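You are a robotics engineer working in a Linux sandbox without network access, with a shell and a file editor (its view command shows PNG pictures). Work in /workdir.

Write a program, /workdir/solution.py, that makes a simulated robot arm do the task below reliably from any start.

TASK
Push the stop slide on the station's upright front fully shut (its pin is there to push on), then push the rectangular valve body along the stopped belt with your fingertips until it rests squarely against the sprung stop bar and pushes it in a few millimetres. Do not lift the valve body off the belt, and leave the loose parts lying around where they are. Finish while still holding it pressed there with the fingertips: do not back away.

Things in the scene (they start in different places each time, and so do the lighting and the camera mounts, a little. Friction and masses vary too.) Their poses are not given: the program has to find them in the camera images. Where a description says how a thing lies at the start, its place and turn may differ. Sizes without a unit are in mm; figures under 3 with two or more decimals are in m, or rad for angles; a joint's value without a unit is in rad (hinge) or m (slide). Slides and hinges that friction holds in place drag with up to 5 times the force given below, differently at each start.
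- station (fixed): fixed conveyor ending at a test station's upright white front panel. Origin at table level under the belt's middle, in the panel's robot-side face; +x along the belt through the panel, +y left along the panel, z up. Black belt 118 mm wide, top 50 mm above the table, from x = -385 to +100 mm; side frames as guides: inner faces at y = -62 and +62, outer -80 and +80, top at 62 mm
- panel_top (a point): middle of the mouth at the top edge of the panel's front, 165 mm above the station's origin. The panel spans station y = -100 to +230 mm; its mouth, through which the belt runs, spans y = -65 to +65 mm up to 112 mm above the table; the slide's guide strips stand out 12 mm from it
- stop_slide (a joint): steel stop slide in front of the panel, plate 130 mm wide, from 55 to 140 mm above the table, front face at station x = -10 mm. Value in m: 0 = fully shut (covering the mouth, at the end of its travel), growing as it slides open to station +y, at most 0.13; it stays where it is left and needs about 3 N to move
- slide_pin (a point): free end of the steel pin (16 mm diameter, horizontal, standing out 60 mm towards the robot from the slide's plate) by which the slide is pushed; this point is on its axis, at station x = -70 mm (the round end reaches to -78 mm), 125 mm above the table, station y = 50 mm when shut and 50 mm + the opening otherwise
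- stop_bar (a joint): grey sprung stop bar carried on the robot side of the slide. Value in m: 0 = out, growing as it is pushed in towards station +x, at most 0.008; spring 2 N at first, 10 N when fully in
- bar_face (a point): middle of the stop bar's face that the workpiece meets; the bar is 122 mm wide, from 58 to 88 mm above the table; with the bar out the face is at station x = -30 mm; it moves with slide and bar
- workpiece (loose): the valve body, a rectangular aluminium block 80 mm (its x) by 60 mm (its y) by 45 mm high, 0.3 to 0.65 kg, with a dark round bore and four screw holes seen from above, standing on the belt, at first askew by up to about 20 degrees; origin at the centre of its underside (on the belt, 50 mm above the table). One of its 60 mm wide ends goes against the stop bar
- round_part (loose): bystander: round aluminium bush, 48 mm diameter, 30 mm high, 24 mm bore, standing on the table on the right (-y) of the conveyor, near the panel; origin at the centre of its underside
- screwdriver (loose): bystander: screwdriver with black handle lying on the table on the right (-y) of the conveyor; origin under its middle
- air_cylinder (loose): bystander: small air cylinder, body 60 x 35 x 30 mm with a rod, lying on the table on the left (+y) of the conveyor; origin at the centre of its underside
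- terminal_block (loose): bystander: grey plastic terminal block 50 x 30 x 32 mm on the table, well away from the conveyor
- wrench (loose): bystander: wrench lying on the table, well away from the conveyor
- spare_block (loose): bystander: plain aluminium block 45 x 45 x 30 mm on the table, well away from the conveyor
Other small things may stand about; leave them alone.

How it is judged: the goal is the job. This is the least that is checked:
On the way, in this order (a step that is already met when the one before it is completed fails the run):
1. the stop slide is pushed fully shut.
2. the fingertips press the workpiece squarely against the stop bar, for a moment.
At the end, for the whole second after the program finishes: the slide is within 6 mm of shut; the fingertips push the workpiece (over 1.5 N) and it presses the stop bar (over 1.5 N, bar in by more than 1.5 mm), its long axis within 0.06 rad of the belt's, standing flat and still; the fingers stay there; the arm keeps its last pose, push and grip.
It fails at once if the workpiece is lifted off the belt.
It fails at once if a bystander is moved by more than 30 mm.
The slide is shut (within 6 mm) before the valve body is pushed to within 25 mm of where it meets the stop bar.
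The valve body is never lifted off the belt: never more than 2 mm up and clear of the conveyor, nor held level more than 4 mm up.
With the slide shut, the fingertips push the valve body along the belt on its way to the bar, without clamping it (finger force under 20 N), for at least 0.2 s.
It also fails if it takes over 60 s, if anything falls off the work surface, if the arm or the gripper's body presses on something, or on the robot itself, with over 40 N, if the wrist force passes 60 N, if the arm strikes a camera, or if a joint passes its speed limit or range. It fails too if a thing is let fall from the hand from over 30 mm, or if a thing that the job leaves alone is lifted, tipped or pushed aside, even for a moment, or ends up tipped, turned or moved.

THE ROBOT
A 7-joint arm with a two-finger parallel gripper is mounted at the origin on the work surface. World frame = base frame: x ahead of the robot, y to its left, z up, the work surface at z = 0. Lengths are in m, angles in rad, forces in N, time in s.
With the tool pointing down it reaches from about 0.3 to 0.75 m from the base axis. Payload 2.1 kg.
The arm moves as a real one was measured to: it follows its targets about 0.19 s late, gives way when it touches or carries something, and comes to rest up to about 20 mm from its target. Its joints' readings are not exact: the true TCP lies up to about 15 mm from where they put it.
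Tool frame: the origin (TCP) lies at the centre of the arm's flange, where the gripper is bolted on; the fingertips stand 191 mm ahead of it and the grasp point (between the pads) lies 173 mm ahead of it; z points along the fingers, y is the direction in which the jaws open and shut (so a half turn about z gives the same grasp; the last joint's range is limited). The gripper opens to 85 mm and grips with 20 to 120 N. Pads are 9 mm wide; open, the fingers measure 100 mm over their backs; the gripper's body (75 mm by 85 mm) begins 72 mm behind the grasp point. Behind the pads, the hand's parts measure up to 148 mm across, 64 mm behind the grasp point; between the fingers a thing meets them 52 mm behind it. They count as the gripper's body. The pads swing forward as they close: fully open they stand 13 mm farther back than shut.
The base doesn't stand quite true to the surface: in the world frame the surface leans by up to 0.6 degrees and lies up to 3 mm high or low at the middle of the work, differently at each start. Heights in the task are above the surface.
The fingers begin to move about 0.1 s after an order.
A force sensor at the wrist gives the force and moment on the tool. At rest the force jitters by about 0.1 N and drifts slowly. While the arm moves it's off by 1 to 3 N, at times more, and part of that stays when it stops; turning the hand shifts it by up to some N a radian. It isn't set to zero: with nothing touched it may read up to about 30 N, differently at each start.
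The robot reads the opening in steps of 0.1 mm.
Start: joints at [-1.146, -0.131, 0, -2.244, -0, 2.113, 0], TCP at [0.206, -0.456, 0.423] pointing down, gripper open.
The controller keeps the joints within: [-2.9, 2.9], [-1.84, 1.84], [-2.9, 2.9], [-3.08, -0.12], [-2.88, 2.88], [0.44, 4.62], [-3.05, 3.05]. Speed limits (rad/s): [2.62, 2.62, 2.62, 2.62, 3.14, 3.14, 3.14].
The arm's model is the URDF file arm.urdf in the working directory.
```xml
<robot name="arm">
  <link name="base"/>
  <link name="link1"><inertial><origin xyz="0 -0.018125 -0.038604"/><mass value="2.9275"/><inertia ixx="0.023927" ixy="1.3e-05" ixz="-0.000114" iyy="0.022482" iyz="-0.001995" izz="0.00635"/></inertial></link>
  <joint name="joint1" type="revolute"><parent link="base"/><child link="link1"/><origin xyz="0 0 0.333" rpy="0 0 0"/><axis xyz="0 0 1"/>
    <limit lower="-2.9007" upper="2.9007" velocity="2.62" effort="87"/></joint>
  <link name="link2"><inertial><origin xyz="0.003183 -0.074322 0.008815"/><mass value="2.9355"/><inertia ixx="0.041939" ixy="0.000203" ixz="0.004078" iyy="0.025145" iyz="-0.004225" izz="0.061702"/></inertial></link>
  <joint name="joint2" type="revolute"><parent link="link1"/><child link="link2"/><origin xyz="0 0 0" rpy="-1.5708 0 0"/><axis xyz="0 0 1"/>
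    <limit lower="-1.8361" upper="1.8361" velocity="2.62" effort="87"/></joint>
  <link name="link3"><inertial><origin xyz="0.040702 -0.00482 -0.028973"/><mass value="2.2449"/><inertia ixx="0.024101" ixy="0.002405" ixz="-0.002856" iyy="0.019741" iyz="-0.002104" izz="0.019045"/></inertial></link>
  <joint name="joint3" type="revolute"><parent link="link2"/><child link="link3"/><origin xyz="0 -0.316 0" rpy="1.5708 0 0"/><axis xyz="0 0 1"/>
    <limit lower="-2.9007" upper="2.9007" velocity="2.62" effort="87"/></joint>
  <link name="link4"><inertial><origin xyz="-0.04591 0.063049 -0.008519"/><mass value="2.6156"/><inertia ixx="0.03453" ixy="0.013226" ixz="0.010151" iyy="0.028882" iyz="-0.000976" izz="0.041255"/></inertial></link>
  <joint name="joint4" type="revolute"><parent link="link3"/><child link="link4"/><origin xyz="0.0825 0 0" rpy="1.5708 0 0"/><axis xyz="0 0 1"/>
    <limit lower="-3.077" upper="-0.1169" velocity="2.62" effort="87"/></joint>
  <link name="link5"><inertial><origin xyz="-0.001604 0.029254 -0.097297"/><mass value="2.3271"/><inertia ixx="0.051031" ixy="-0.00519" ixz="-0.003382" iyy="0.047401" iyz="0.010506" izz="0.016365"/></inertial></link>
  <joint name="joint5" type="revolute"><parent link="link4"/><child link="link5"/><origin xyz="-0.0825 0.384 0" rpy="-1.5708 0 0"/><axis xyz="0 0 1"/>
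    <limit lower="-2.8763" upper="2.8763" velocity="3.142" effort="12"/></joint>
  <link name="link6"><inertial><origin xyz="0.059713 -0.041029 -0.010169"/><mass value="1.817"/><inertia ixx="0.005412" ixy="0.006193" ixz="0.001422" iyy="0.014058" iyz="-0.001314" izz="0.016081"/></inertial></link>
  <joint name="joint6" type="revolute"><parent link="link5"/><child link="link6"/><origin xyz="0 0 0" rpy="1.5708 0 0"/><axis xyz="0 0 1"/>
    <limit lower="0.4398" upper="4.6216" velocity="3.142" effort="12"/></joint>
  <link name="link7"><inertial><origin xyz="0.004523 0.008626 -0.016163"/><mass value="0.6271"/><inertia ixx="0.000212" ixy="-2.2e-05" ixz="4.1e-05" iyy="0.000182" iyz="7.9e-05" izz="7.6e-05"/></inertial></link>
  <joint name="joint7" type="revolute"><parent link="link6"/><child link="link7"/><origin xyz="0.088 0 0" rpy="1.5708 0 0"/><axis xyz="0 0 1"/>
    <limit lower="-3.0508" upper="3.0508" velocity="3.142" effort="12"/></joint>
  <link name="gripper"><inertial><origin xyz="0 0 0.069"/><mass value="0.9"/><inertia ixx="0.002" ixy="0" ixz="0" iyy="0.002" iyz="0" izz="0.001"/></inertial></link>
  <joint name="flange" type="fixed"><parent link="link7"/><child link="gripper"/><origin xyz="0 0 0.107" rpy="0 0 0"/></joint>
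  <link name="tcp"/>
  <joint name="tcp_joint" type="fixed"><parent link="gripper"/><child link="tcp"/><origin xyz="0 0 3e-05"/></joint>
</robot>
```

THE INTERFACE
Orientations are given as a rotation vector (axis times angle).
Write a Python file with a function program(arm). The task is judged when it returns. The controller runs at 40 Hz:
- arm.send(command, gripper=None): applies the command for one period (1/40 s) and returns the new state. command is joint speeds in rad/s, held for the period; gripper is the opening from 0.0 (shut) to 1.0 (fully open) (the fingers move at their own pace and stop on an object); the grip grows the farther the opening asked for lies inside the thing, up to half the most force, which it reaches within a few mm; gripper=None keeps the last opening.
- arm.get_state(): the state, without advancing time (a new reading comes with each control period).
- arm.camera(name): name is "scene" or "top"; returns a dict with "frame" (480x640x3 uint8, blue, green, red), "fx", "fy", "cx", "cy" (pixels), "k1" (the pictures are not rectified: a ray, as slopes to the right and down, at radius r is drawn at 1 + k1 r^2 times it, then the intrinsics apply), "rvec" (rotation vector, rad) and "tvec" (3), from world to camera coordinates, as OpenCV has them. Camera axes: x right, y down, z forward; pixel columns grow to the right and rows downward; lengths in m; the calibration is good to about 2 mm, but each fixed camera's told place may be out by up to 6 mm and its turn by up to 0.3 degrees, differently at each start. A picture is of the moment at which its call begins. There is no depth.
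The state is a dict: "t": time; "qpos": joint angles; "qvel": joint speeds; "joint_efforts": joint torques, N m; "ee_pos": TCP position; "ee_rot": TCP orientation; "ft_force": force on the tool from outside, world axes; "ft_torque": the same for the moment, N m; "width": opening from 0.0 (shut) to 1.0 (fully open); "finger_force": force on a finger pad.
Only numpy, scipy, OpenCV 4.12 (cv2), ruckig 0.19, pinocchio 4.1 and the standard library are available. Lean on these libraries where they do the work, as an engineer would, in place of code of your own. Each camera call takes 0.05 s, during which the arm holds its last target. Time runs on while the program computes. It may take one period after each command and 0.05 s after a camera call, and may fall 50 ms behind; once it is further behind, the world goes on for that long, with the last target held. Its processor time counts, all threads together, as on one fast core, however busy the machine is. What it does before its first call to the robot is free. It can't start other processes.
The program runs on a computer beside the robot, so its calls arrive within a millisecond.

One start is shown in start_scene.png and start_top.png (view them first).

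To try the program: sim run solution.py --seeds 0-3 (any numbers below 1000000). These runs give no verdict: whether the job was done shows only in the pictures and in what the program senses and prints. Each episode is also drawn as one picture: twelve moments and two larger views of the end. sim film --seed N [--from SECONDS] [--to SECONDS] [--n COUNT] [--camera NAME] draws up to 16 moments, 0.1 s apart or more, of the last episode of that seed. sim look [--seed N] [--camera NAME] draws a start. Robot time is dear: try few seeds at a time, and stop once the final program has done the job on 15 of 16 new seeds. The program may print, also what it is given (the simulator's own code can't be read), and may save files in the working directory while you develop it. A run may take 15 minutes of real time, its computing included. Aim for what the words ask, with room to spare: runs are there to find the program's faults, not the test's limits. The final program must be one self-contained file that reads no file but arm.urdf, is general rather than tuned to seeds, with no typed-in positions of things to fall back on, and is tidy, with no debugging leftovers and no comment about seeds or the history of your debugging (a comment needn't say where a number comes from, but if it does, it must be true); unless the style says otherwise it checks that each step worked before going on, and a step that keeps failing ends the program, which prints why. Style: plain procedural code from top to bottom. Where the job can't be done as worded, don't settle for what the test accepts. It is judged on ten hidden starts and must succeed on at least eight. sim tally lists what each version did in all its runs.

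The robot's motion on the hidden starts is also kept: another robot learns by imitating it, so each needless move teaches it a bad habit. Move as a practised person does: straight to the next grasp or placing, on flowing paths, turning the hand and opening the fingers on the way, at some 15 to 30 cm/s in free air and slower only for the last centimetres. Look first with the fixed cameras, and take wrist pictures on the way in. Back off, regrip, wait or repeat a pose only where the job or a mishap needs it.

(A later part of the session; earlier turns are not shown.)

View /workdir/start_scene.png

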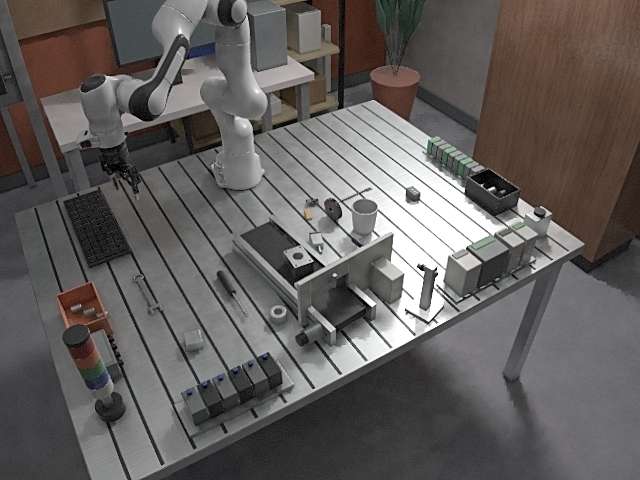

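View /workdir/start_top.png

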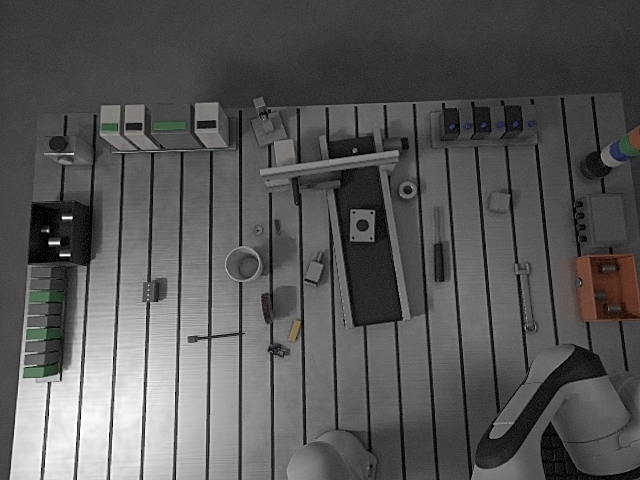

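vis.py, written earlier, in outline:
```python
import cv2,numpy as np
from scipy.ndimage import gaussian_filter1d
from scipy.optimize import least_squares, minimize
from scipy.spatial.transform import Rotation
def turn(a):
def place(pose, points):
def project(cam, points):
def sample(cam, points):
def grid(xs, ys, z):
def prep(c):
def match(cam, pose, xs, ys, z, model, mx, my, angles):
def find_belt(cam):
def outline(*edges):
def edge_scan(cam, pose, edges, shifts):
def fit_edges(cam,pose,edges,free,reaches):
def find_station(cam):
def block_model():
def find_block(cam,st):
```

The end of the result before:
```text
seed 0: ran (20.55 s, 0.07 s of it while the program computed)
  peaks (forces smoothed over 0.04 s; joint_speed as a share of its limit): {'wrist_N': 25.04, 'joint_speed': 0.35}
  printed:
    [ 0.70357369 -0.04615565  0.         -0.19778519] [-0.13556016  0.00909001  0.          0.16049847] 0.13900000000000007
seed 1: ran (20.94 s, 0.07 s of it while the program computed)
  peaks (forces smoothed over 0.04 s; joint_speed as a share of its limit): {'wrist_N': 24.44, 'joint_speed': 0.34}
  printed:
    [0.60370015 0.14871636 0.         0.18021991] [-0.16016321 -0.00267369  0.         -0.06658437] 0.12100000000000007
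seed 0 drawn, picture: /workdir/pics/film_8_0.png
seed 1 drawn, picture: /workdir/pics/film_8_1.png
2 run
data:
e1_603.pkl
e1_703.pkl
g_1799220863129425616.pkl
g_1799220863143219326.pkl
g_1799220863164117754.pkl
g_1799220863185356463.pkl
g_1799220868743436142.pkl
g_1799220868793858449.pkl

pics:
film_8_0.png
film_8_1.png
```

```bash
cd /workdir; cat > pl.py <<'E'
import cv2,numpy as np
def plot(rows,name='p.png',W=1800,H=230):
    out=[]
    for title,t,ys in rows:
        im=np.full((H,W,3),255,np.uint8);ys=np.array(ys).reshape(len(t),-1);lo,hi=ys.min(),ys.max()+1e-9
        X=lambda t_:(60+(t_-t[0])/(t[-1]-t[0])*(W-70));Y=lambda y:H-15-(y-lo)/(hi-lo)*(H-30)
        st=10**np.floor(np.log10(hi-lo));st=st/5 if (hi-lo)/st<2 else st/2 if (hi-lo)/st<5 else st
        for v in np.arange(np.ceil(lo/st)*st,hi,st):cv2.line(im,(60,int(Y(v))),(W,int(Y(v))),(220,)*3);cv2.putText(im,'%.4g'%round(v,6),(2,int(Y(v))+4),0,.4,(0,0,0))
        for v in np.arange(np.ceil(t[0]),t[-1]):cv2.line(im,(int(X(v)),0),(int(X(v)),H),(220,)*3);cv2.putText(im,'%d'%v,(int(X(v)),H-2),0,.4,(0,0,0))
        for y,c in zip(ys.T,[(0,0,255),(0,160,0),(255,0,0),(0,0,0),(200,0,200),(0,160,200),(120,120,0)]):cv2.polylines(im,[np.c_[X(t),Y(y)].astype(np.int32)],False,c,1,16)
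        cv2.putText(im,title,(70,14),0,.5,(0,0,0));out.append(im)
    cv2.imwrite(name,np.vstack(out))
E
cat > a1.py <<'E'
from vis import *;from pl import *;import pickle
rows=[];ims=[]
for f in('703','603'):
    d=pickle.load(open(f'data/e1_{f}.pkl','rb'));L={k:np.array([l[k] for l in d['log']]) for k in d['log'][0]};t=L['t']
    rows+=[('tip',t,L['tip'][:,:3]*1e3),('tip-cmd(delayed)',t,(L['tip']-np.roll(L['ctip'],7,0))[:,:3].clip(-.03,.03)*1e3),('q-cmd delayed',t,(L['qpos']-np.roll(L['cmd'],7,0)).clip(-.04,.04)*1e3),('f',t,L['f']-L['f'][0])]
    for n in('top','scene'):
        row=[]
        for p in d['pics'][1:]:
            u=project(p[n],place(d['st'],p['tip'][:3]+[0,0,.08]));k=4;M=np.array([[k,0,140-k*u[0]],[0,k,200-k*u[1]]])
            im=cv2.warpAffine(p[n]['frame'],M,(280,400),flags=cv2.INTER_CUBIC);im=(255*(im/255.)**.7).astype(np.uint8)
            v=project(p[n],place(d['st'],p['tip'][:3]));cv2.circle(im,tuple((M@np.r_[v,1]).astype(int)),2,(0,0,255),-1);row.append(im)
        ims.append(np.hstack(row))
plot(rows);cv2.imwrite('m.png',np.vstack(ims))
E
python3 a1.py
```

View /workdir/m.png

View /workdir/p.png

View /workdir/pics/film_8_0.png

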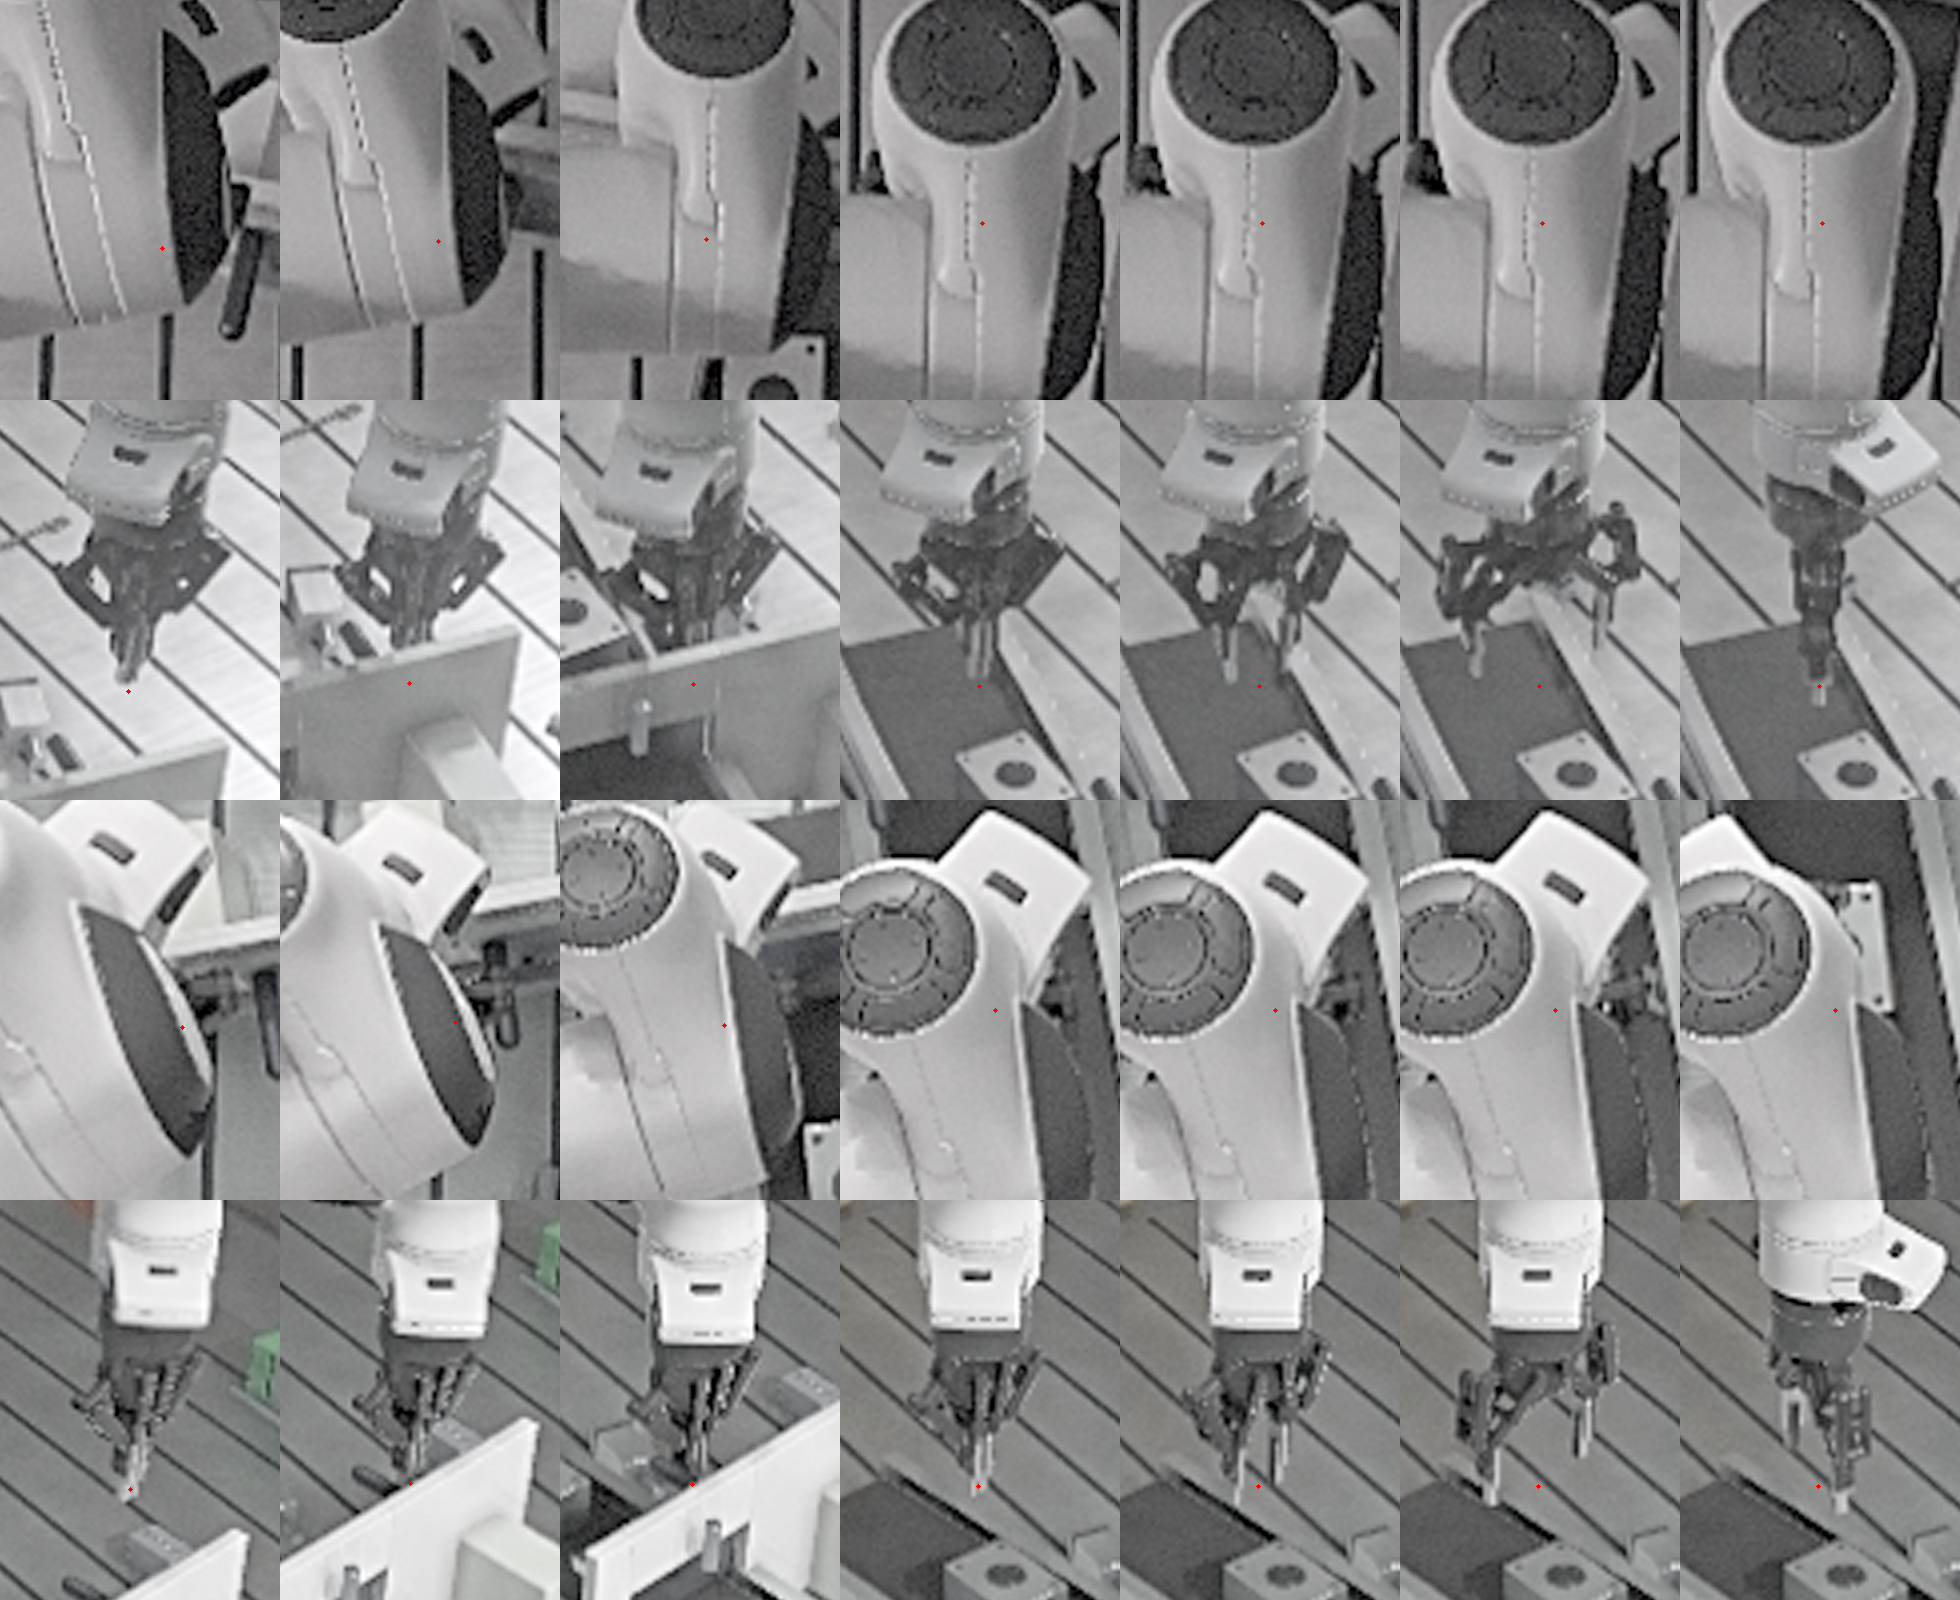

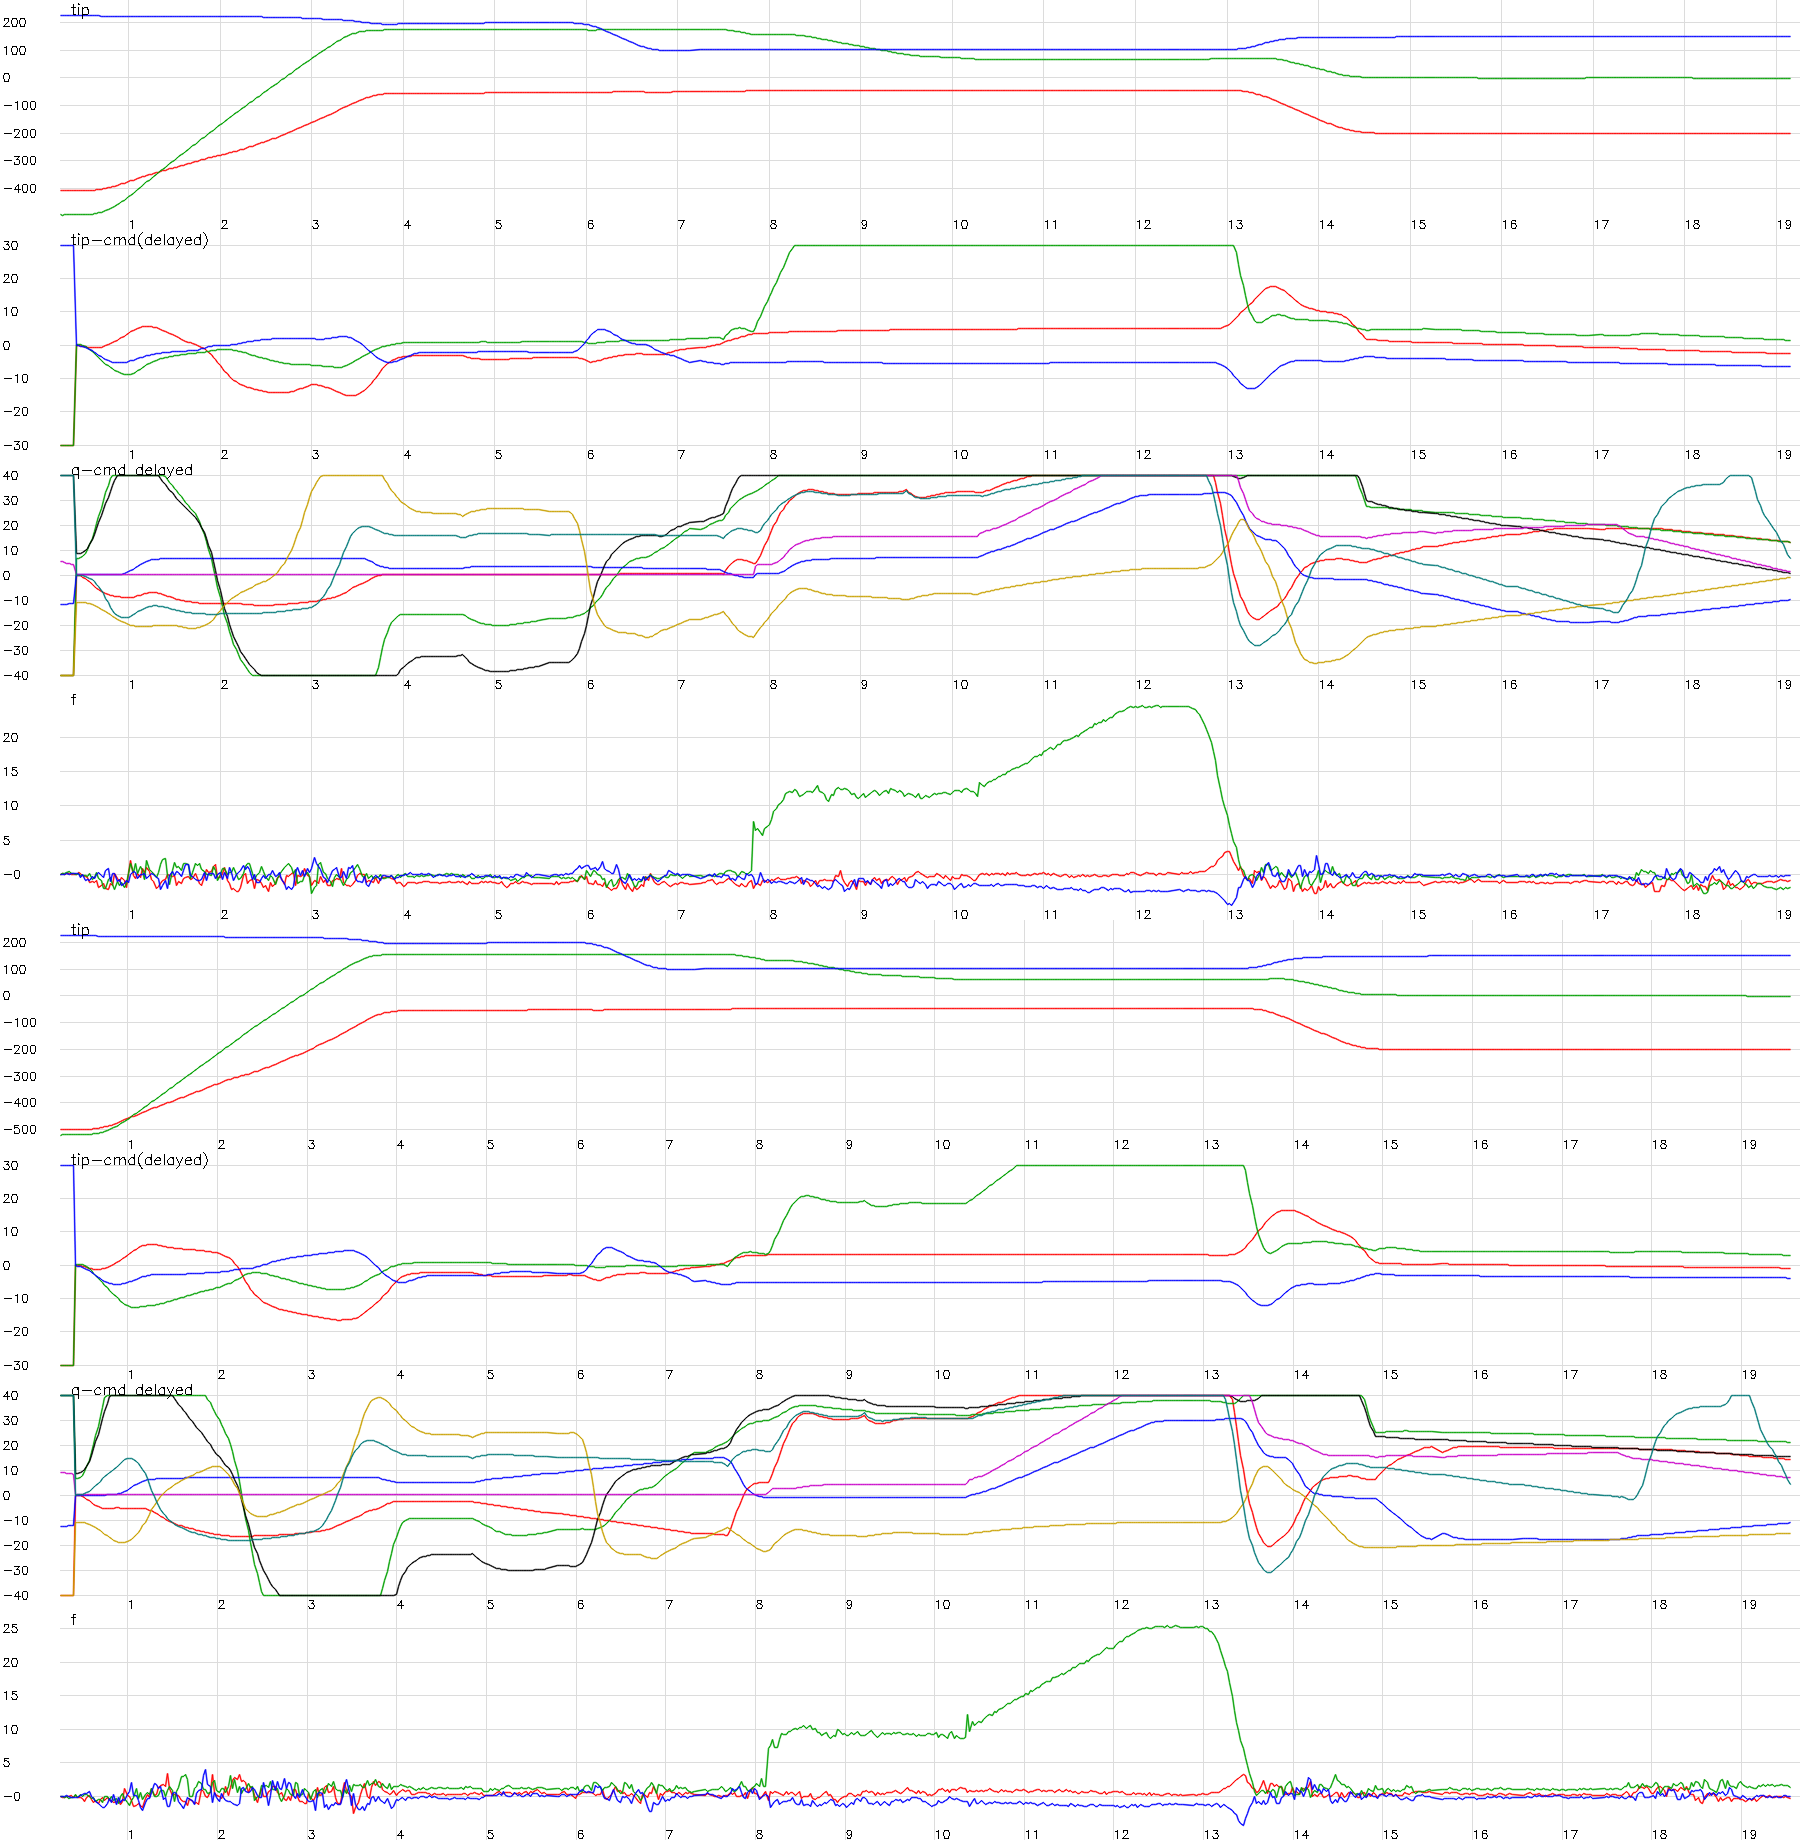

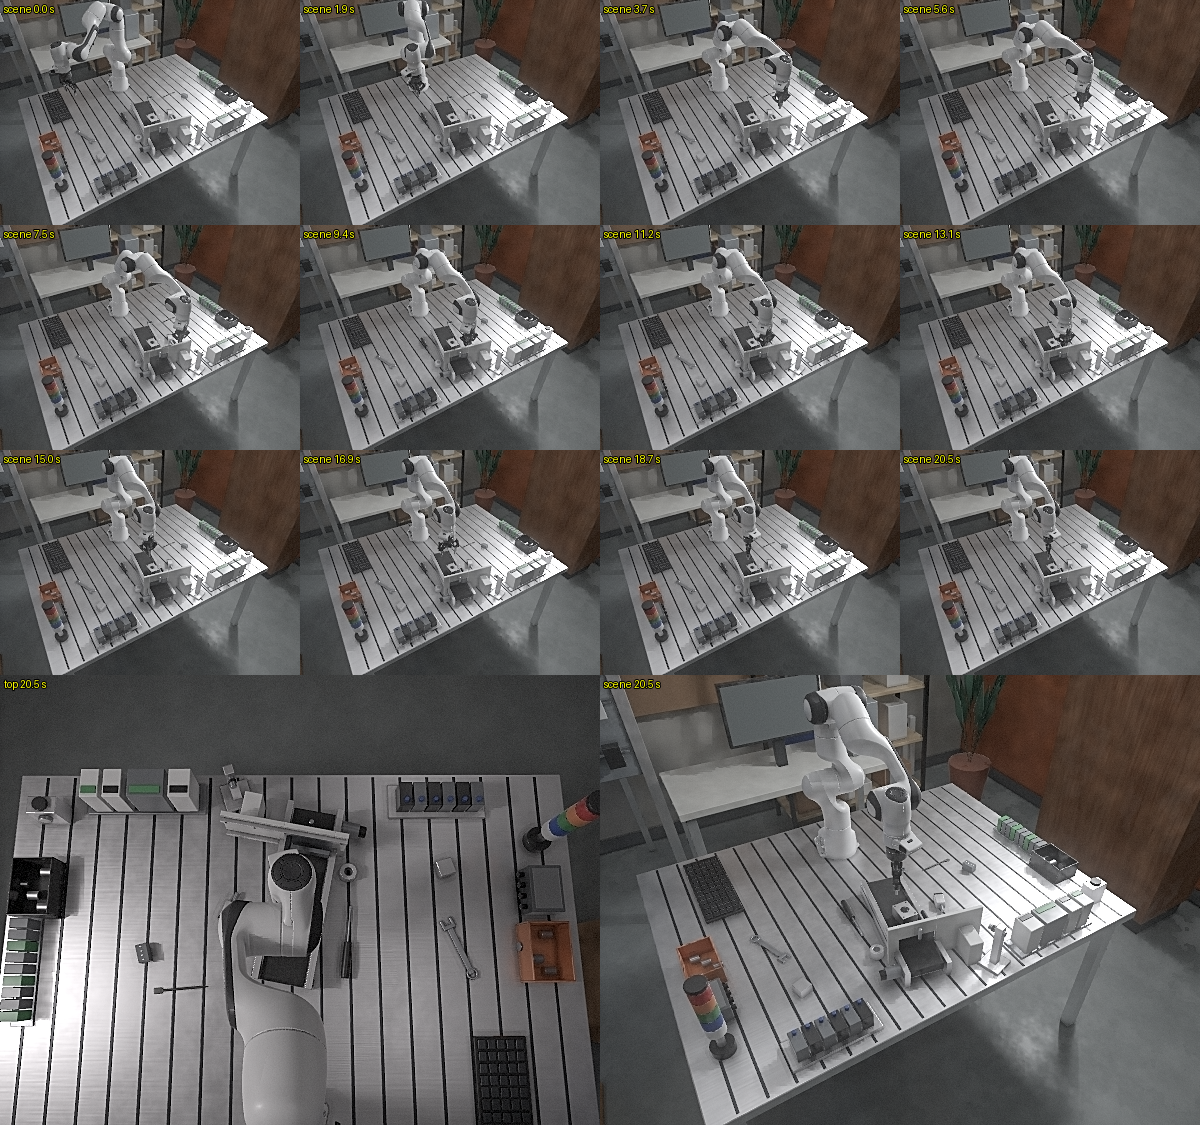

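```bash
cd /workdir; cat vis.py mot.py > lib.py; cat > a2.py <<'E'
from lib import *
Ls=[];ims=[]
for f in('703','603'):
    d=pickle.load(open(f'data/e1_{f}.pkl','rb'));L={k:np.array([l[k] for l in d['log']]) for k in d['log'][0]};Ls.append(L)
    for n in('top','scene'):
        row=[]
        for p in [d['pics'][i] for i in (1,2,3,4,7)]:
            u=project(p[n],place(d['st'],p['tip'][:3]+[0,0,.36]));k=4;M=np.array([[k,0,190-k*u[0]],[0,k,190-k*u[1]]])
            im=cv2.warpAffine(p[n]['frame'],M,(380,400),flags=cv2.INTER_CUBIC);cv2.circle(im,(190,190),2,(0,0,255),-1);row.append(im)
        ims.append(np.hstack(row))
    print(d['pics'][3]['tip'])
cv2.imwrite('m.png',np.vstack(ims))
np.set_printoptions(precision=3,suppress=True,linewidth=150)
# effort = Kq e + J'Kx J e - Dq v - J'Dx J v + g
for dl in range(0,4):
    A=[];b=[]
    for L in Ls:
        for i in range(10,len(L['t'])):
            if L['t'][i]-L['t'][i-5]>.13:continue
            q=L['qpos'][i];v=L['qvel'][i];e=L['cmd'][i-dl]-q
            J=pin.computeFrameJacobian(MODEL,DATA,q,TCP,pin.LOCAL_WORLD_ALIGNED);P=J[:3].T@J[:3];R=J[3:].T@J[3:]
            A.append(np.c_[np.diag(e),P@e,R@e,-np.diag(v),-P@v,-R@v,np.eye(7)]);b.append(L['joint_efforts'][i]-pin.computeGeneralizedGravity(MODEL,DATA,q))
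    A=np.vstack(A);b=np.hstack(b);x=np.linalg.lstsq(A,b,rcond=None)[0];print(dl,np.std(A@x-b),x)
L=Ls[0]
for i in range(0,20):print(L['t'][i],L['cmd'][i][[0,1,3,5]],L['qpos'][i][[0,1,3,5]])
E
python3 a2.py
```

View /workdir/m.png

```text
[-0.04613881  0.06799023  0.10384679  0.01912513]
[-0.04761331  0.05997771  0.10384957  0.02153499]
0 0.34510123316309355 [ 33.177  21.931  61.596  19.702  38.475  26.499   7.993 394.941   9.858   6.544   6.353   3.068   6.306   2.851   4.401   1.359  58.875   1.942
  -0.222  -1.117  -0.098   0.849  -0.022   0.319  -0.05 ]
1 0.22630668876647228 [ 34.652  26.053  55.96   22.28   38.192  27.147   9.429 401.695  10.437   5.927   7.107   1.712   6.461   2.845   3.965   1.46   51.231   1.783
  -0.162  -1.036  -0.07    0.9    -0.015   0.317  -0.03 ]
2 0.1346359316686882 [ 35.533  29.811  51.834  24.022  38.338  27.987  10.265 406.278  10.352   5.142   7.54    1.758   6.291   2.956   3.507   1.375  42.77    1.499
  -0.123  -0.971  -0.051   0.943  -0.011   0.319  -0.02 ]
3 0.1305468271185535 [ 36.135  32.788  49.182  24.876  38.833  28.954  10.461 408.67    9.708   4.281   7.585   3.169   5.84    3.156   3.004   1.143  33.639   1.154
  -0.099  -0.929  -0.041   0.976  -0.011   0.323  -0.018]
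0.25 [-1.146 -0.135 -2.258  2.123] [-1.146 -0.128 -2.248  2.112]
0.275 [-1.146 -0.135 -2.258  2.123] [-1.146 -0.128 -2.248  2.112]
0.3 [-1.146 -0.135 -2.258  2.123] [-1.146 -0.128 -2.248  2.112]
0.325 [-1.145 -0.136 -2.259  2.123] [-1.146 -0.128 -2.248  2.112]
0.35 [-1.144 -0.137 -2.26   2.123] [-1.146 -0.128 -2.248  2.112]
0.375 [-1.142 -0.138 -2.262  2.123] [-1.146 -0.128 -2.249  2.112]
0.4 [-1.14  -0.14  -2.264  2.124] [-1.146 -0.128 -2.249  2.112]
0.425 [-1.137 -0.143 -2.267  2.124] [-1.146 -0.128 -2.249  2.112]
0.45 [-1.134 -0.146 -2.27   2.124] [-1.146 -0.128 -2.249  2.112]
0.475 [-1.13  -0.15  -2.275  2.125] [-1.146 -0.128 -2.249  2.112]
0.5 [-1.125 -0.154 -2.279  2.125] [-1.146 -0.128 -2.25   2.112]
0.525 [-1.12  -0.159 -2.285  2.126] [-1.145 -0.128 -2.25   2.112]
0.55 [-1.113 -0.164 -2.291  2.126] [-1.144 -0.128 -2.251  2.112]
0.575 [-1.107 -0.17  -2.297  2.127] [-1.143 -0.128 -2.252  2.112]
0.6 [-1.099 -0.177 -2.304  2.128] [-1.141 -0.128 -2.253  2.112]
0.625 [-1.091 -0.184 -2.312  2.128] [-1.138 -0.129 -2.254  2.112]
0.65 [-1.082 -0.191 -2.32   2.129] [-1.135 -0.129 -2.256  2.112]
0.675 [-1.072 -0.199 -2.328  2.129] [-1.131 -0.131 -2.258  2.112]
0.7 [-1.062 -0.207 -2.336  2.13 ] [-1.126 -0.132 -2.261  2.112]
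0.725 [-1.05  -0.215 -2.345  2.13 ] [-1.121 -0.135 -2.265  2.112]
```

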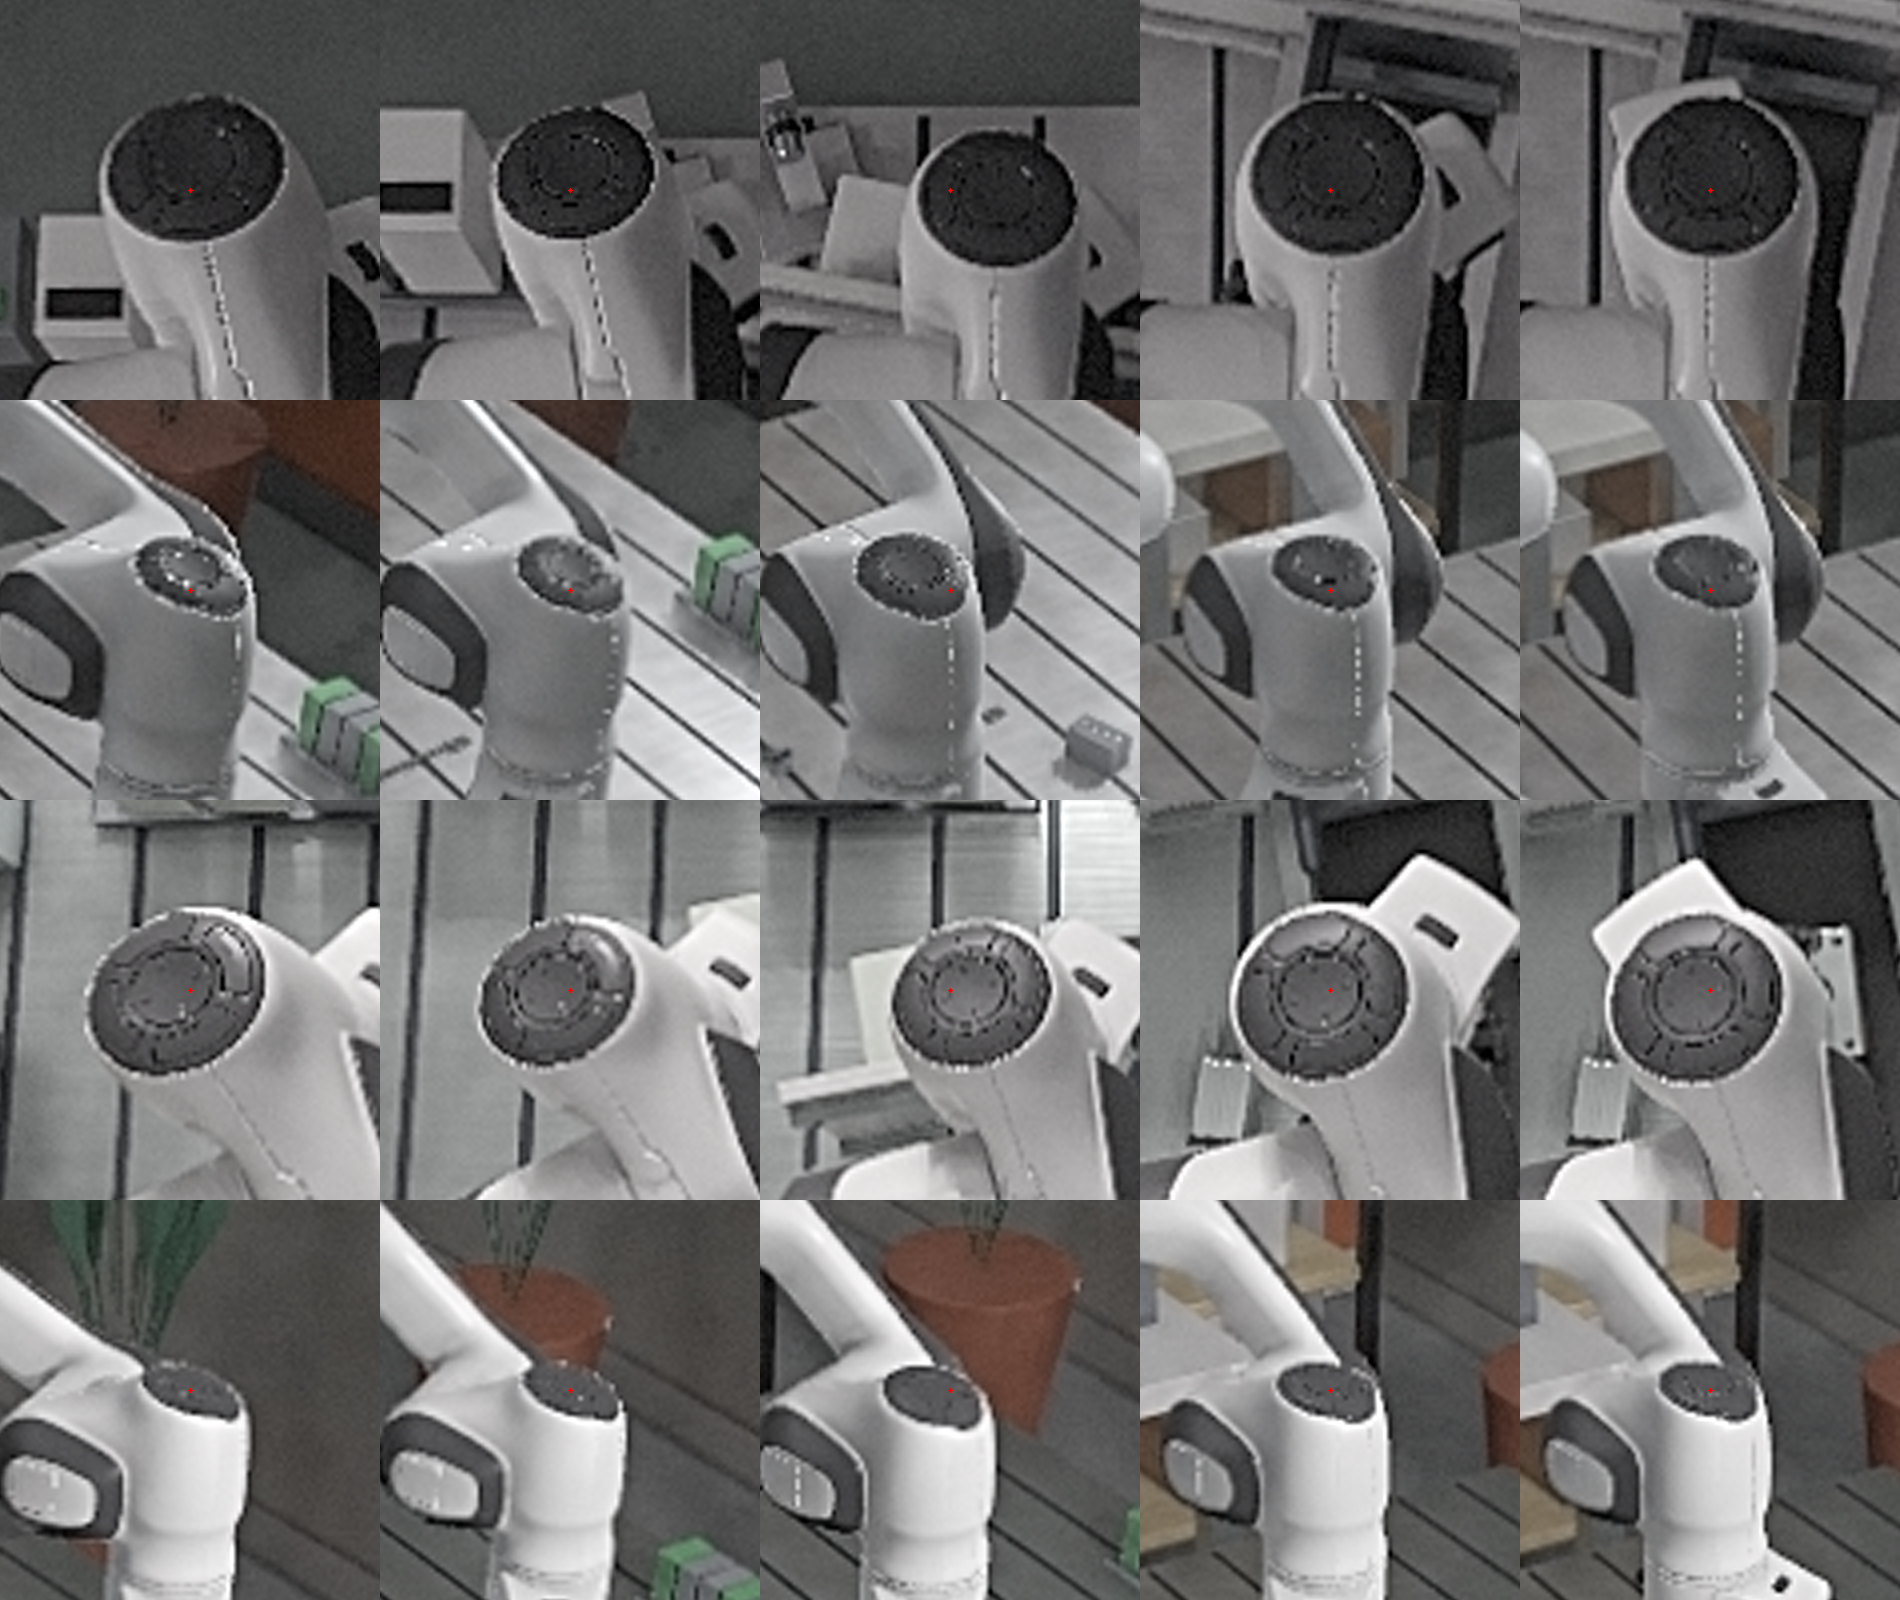

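```bash
cd /workdir; cat > a3.py <<'E'
from lib import *
from pl import plot
np.set_printoptions(precision=3,suppress=True,linewidth=150)
Ls=[]
for f in('703','603'):
    d=pickle.load(open(f'data/e1_{f}.pkl','rb'));Ls.append({k:np.array([l[k] for l in d['log']]) for k in d['log'][0]})
KQ=np.array([36,31,50,25,38,28,10.]);DQ=np.array([4.7,7.5,2.5,6,3,3.2,1.25])
def KD(q):
    J=pin.computeFrameJacobian(MODEL,DATA,q,TCP,pin.LOCAL_WORLD_ALIGNED);P=J[:3].T@J[:3];R=J[3:].T@J[3:]
    return np.diag(KQ)+405*P+10*R,np.diag(DQ)+38*P+1.3*R,J
if __name__=='__main__':
  for L in Ls:
    rows=[];acc=np.gradient(L['qvel'],L['t'],axis=0);T=[]
    for i in range(len(acc)):
        q=L['qpos'][i];K,D,J=KD(q);T.append(K@(L['cmd'][max(i-2,0)]*.5+L['cmd'][max(i-3,0)]*.5-q)-D@L['qvel'][i]-pin.crba(MODEL,DATA,q)@acc[i])
    T=np.array(T);free=np.linalg.norm(L['f']-L['f'][0],axis=1)<4.5
    for j in range(7):
        v=L['qvel'][:,j];m=free&(abs(v)>.015)
        if m.sum()>10:
            A=np.c_[np.sign(v),v,acc[:,j],v*0+1][m];x=np.linalg.lstsq(A,T[m,j],rcond=None)[0];print(j,m.sum(),x,np.std(A@x-T[m,j]))
E
python3 a3.py
```

```text
0 175 [ 0.819  0.385 -0.186  0.025] 0.23172280221712357
1 269 [ 1.058  0.121  0.262 -0.894] 0.2005931021617247
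2 38 [ 0.392  8.059  0.361 -0.009] 0.22133268221156838
3 279 [0.942 0.084 0.074 0.486] 0.10245420816692873
4 38 [ 0.4    2.813  0.141 -0.4  ] 0.03747086377713275
5 201 [ 0.616 -0.189  0.071  0.09 ] 0.03450890938269391
6 235 [ 0.279  0.114  0.039 -0.008] 0.017560467292574128
0 204 [ 0.767  0.391 -0.305  0.015] 0.19846464953900556
1 270 [ 0.955  0.069  0.286 -0.741] 0.18823732993181086
2 59 [0.535 4.394 0.225 0.074] 0.2232789824368134
3 290 [0.952 0.062 0.107 0.481] 0.11367183809834162
4 42 [ 0.404  2.377  0.107 -0.404] 0.03815935647818829
5 164 [ 0.652 -0.401  0.075  0.125] 0.03820979680213603
6 246 [ 0.279  0.113  0.039 -0.009] 0.01898358806541387
```

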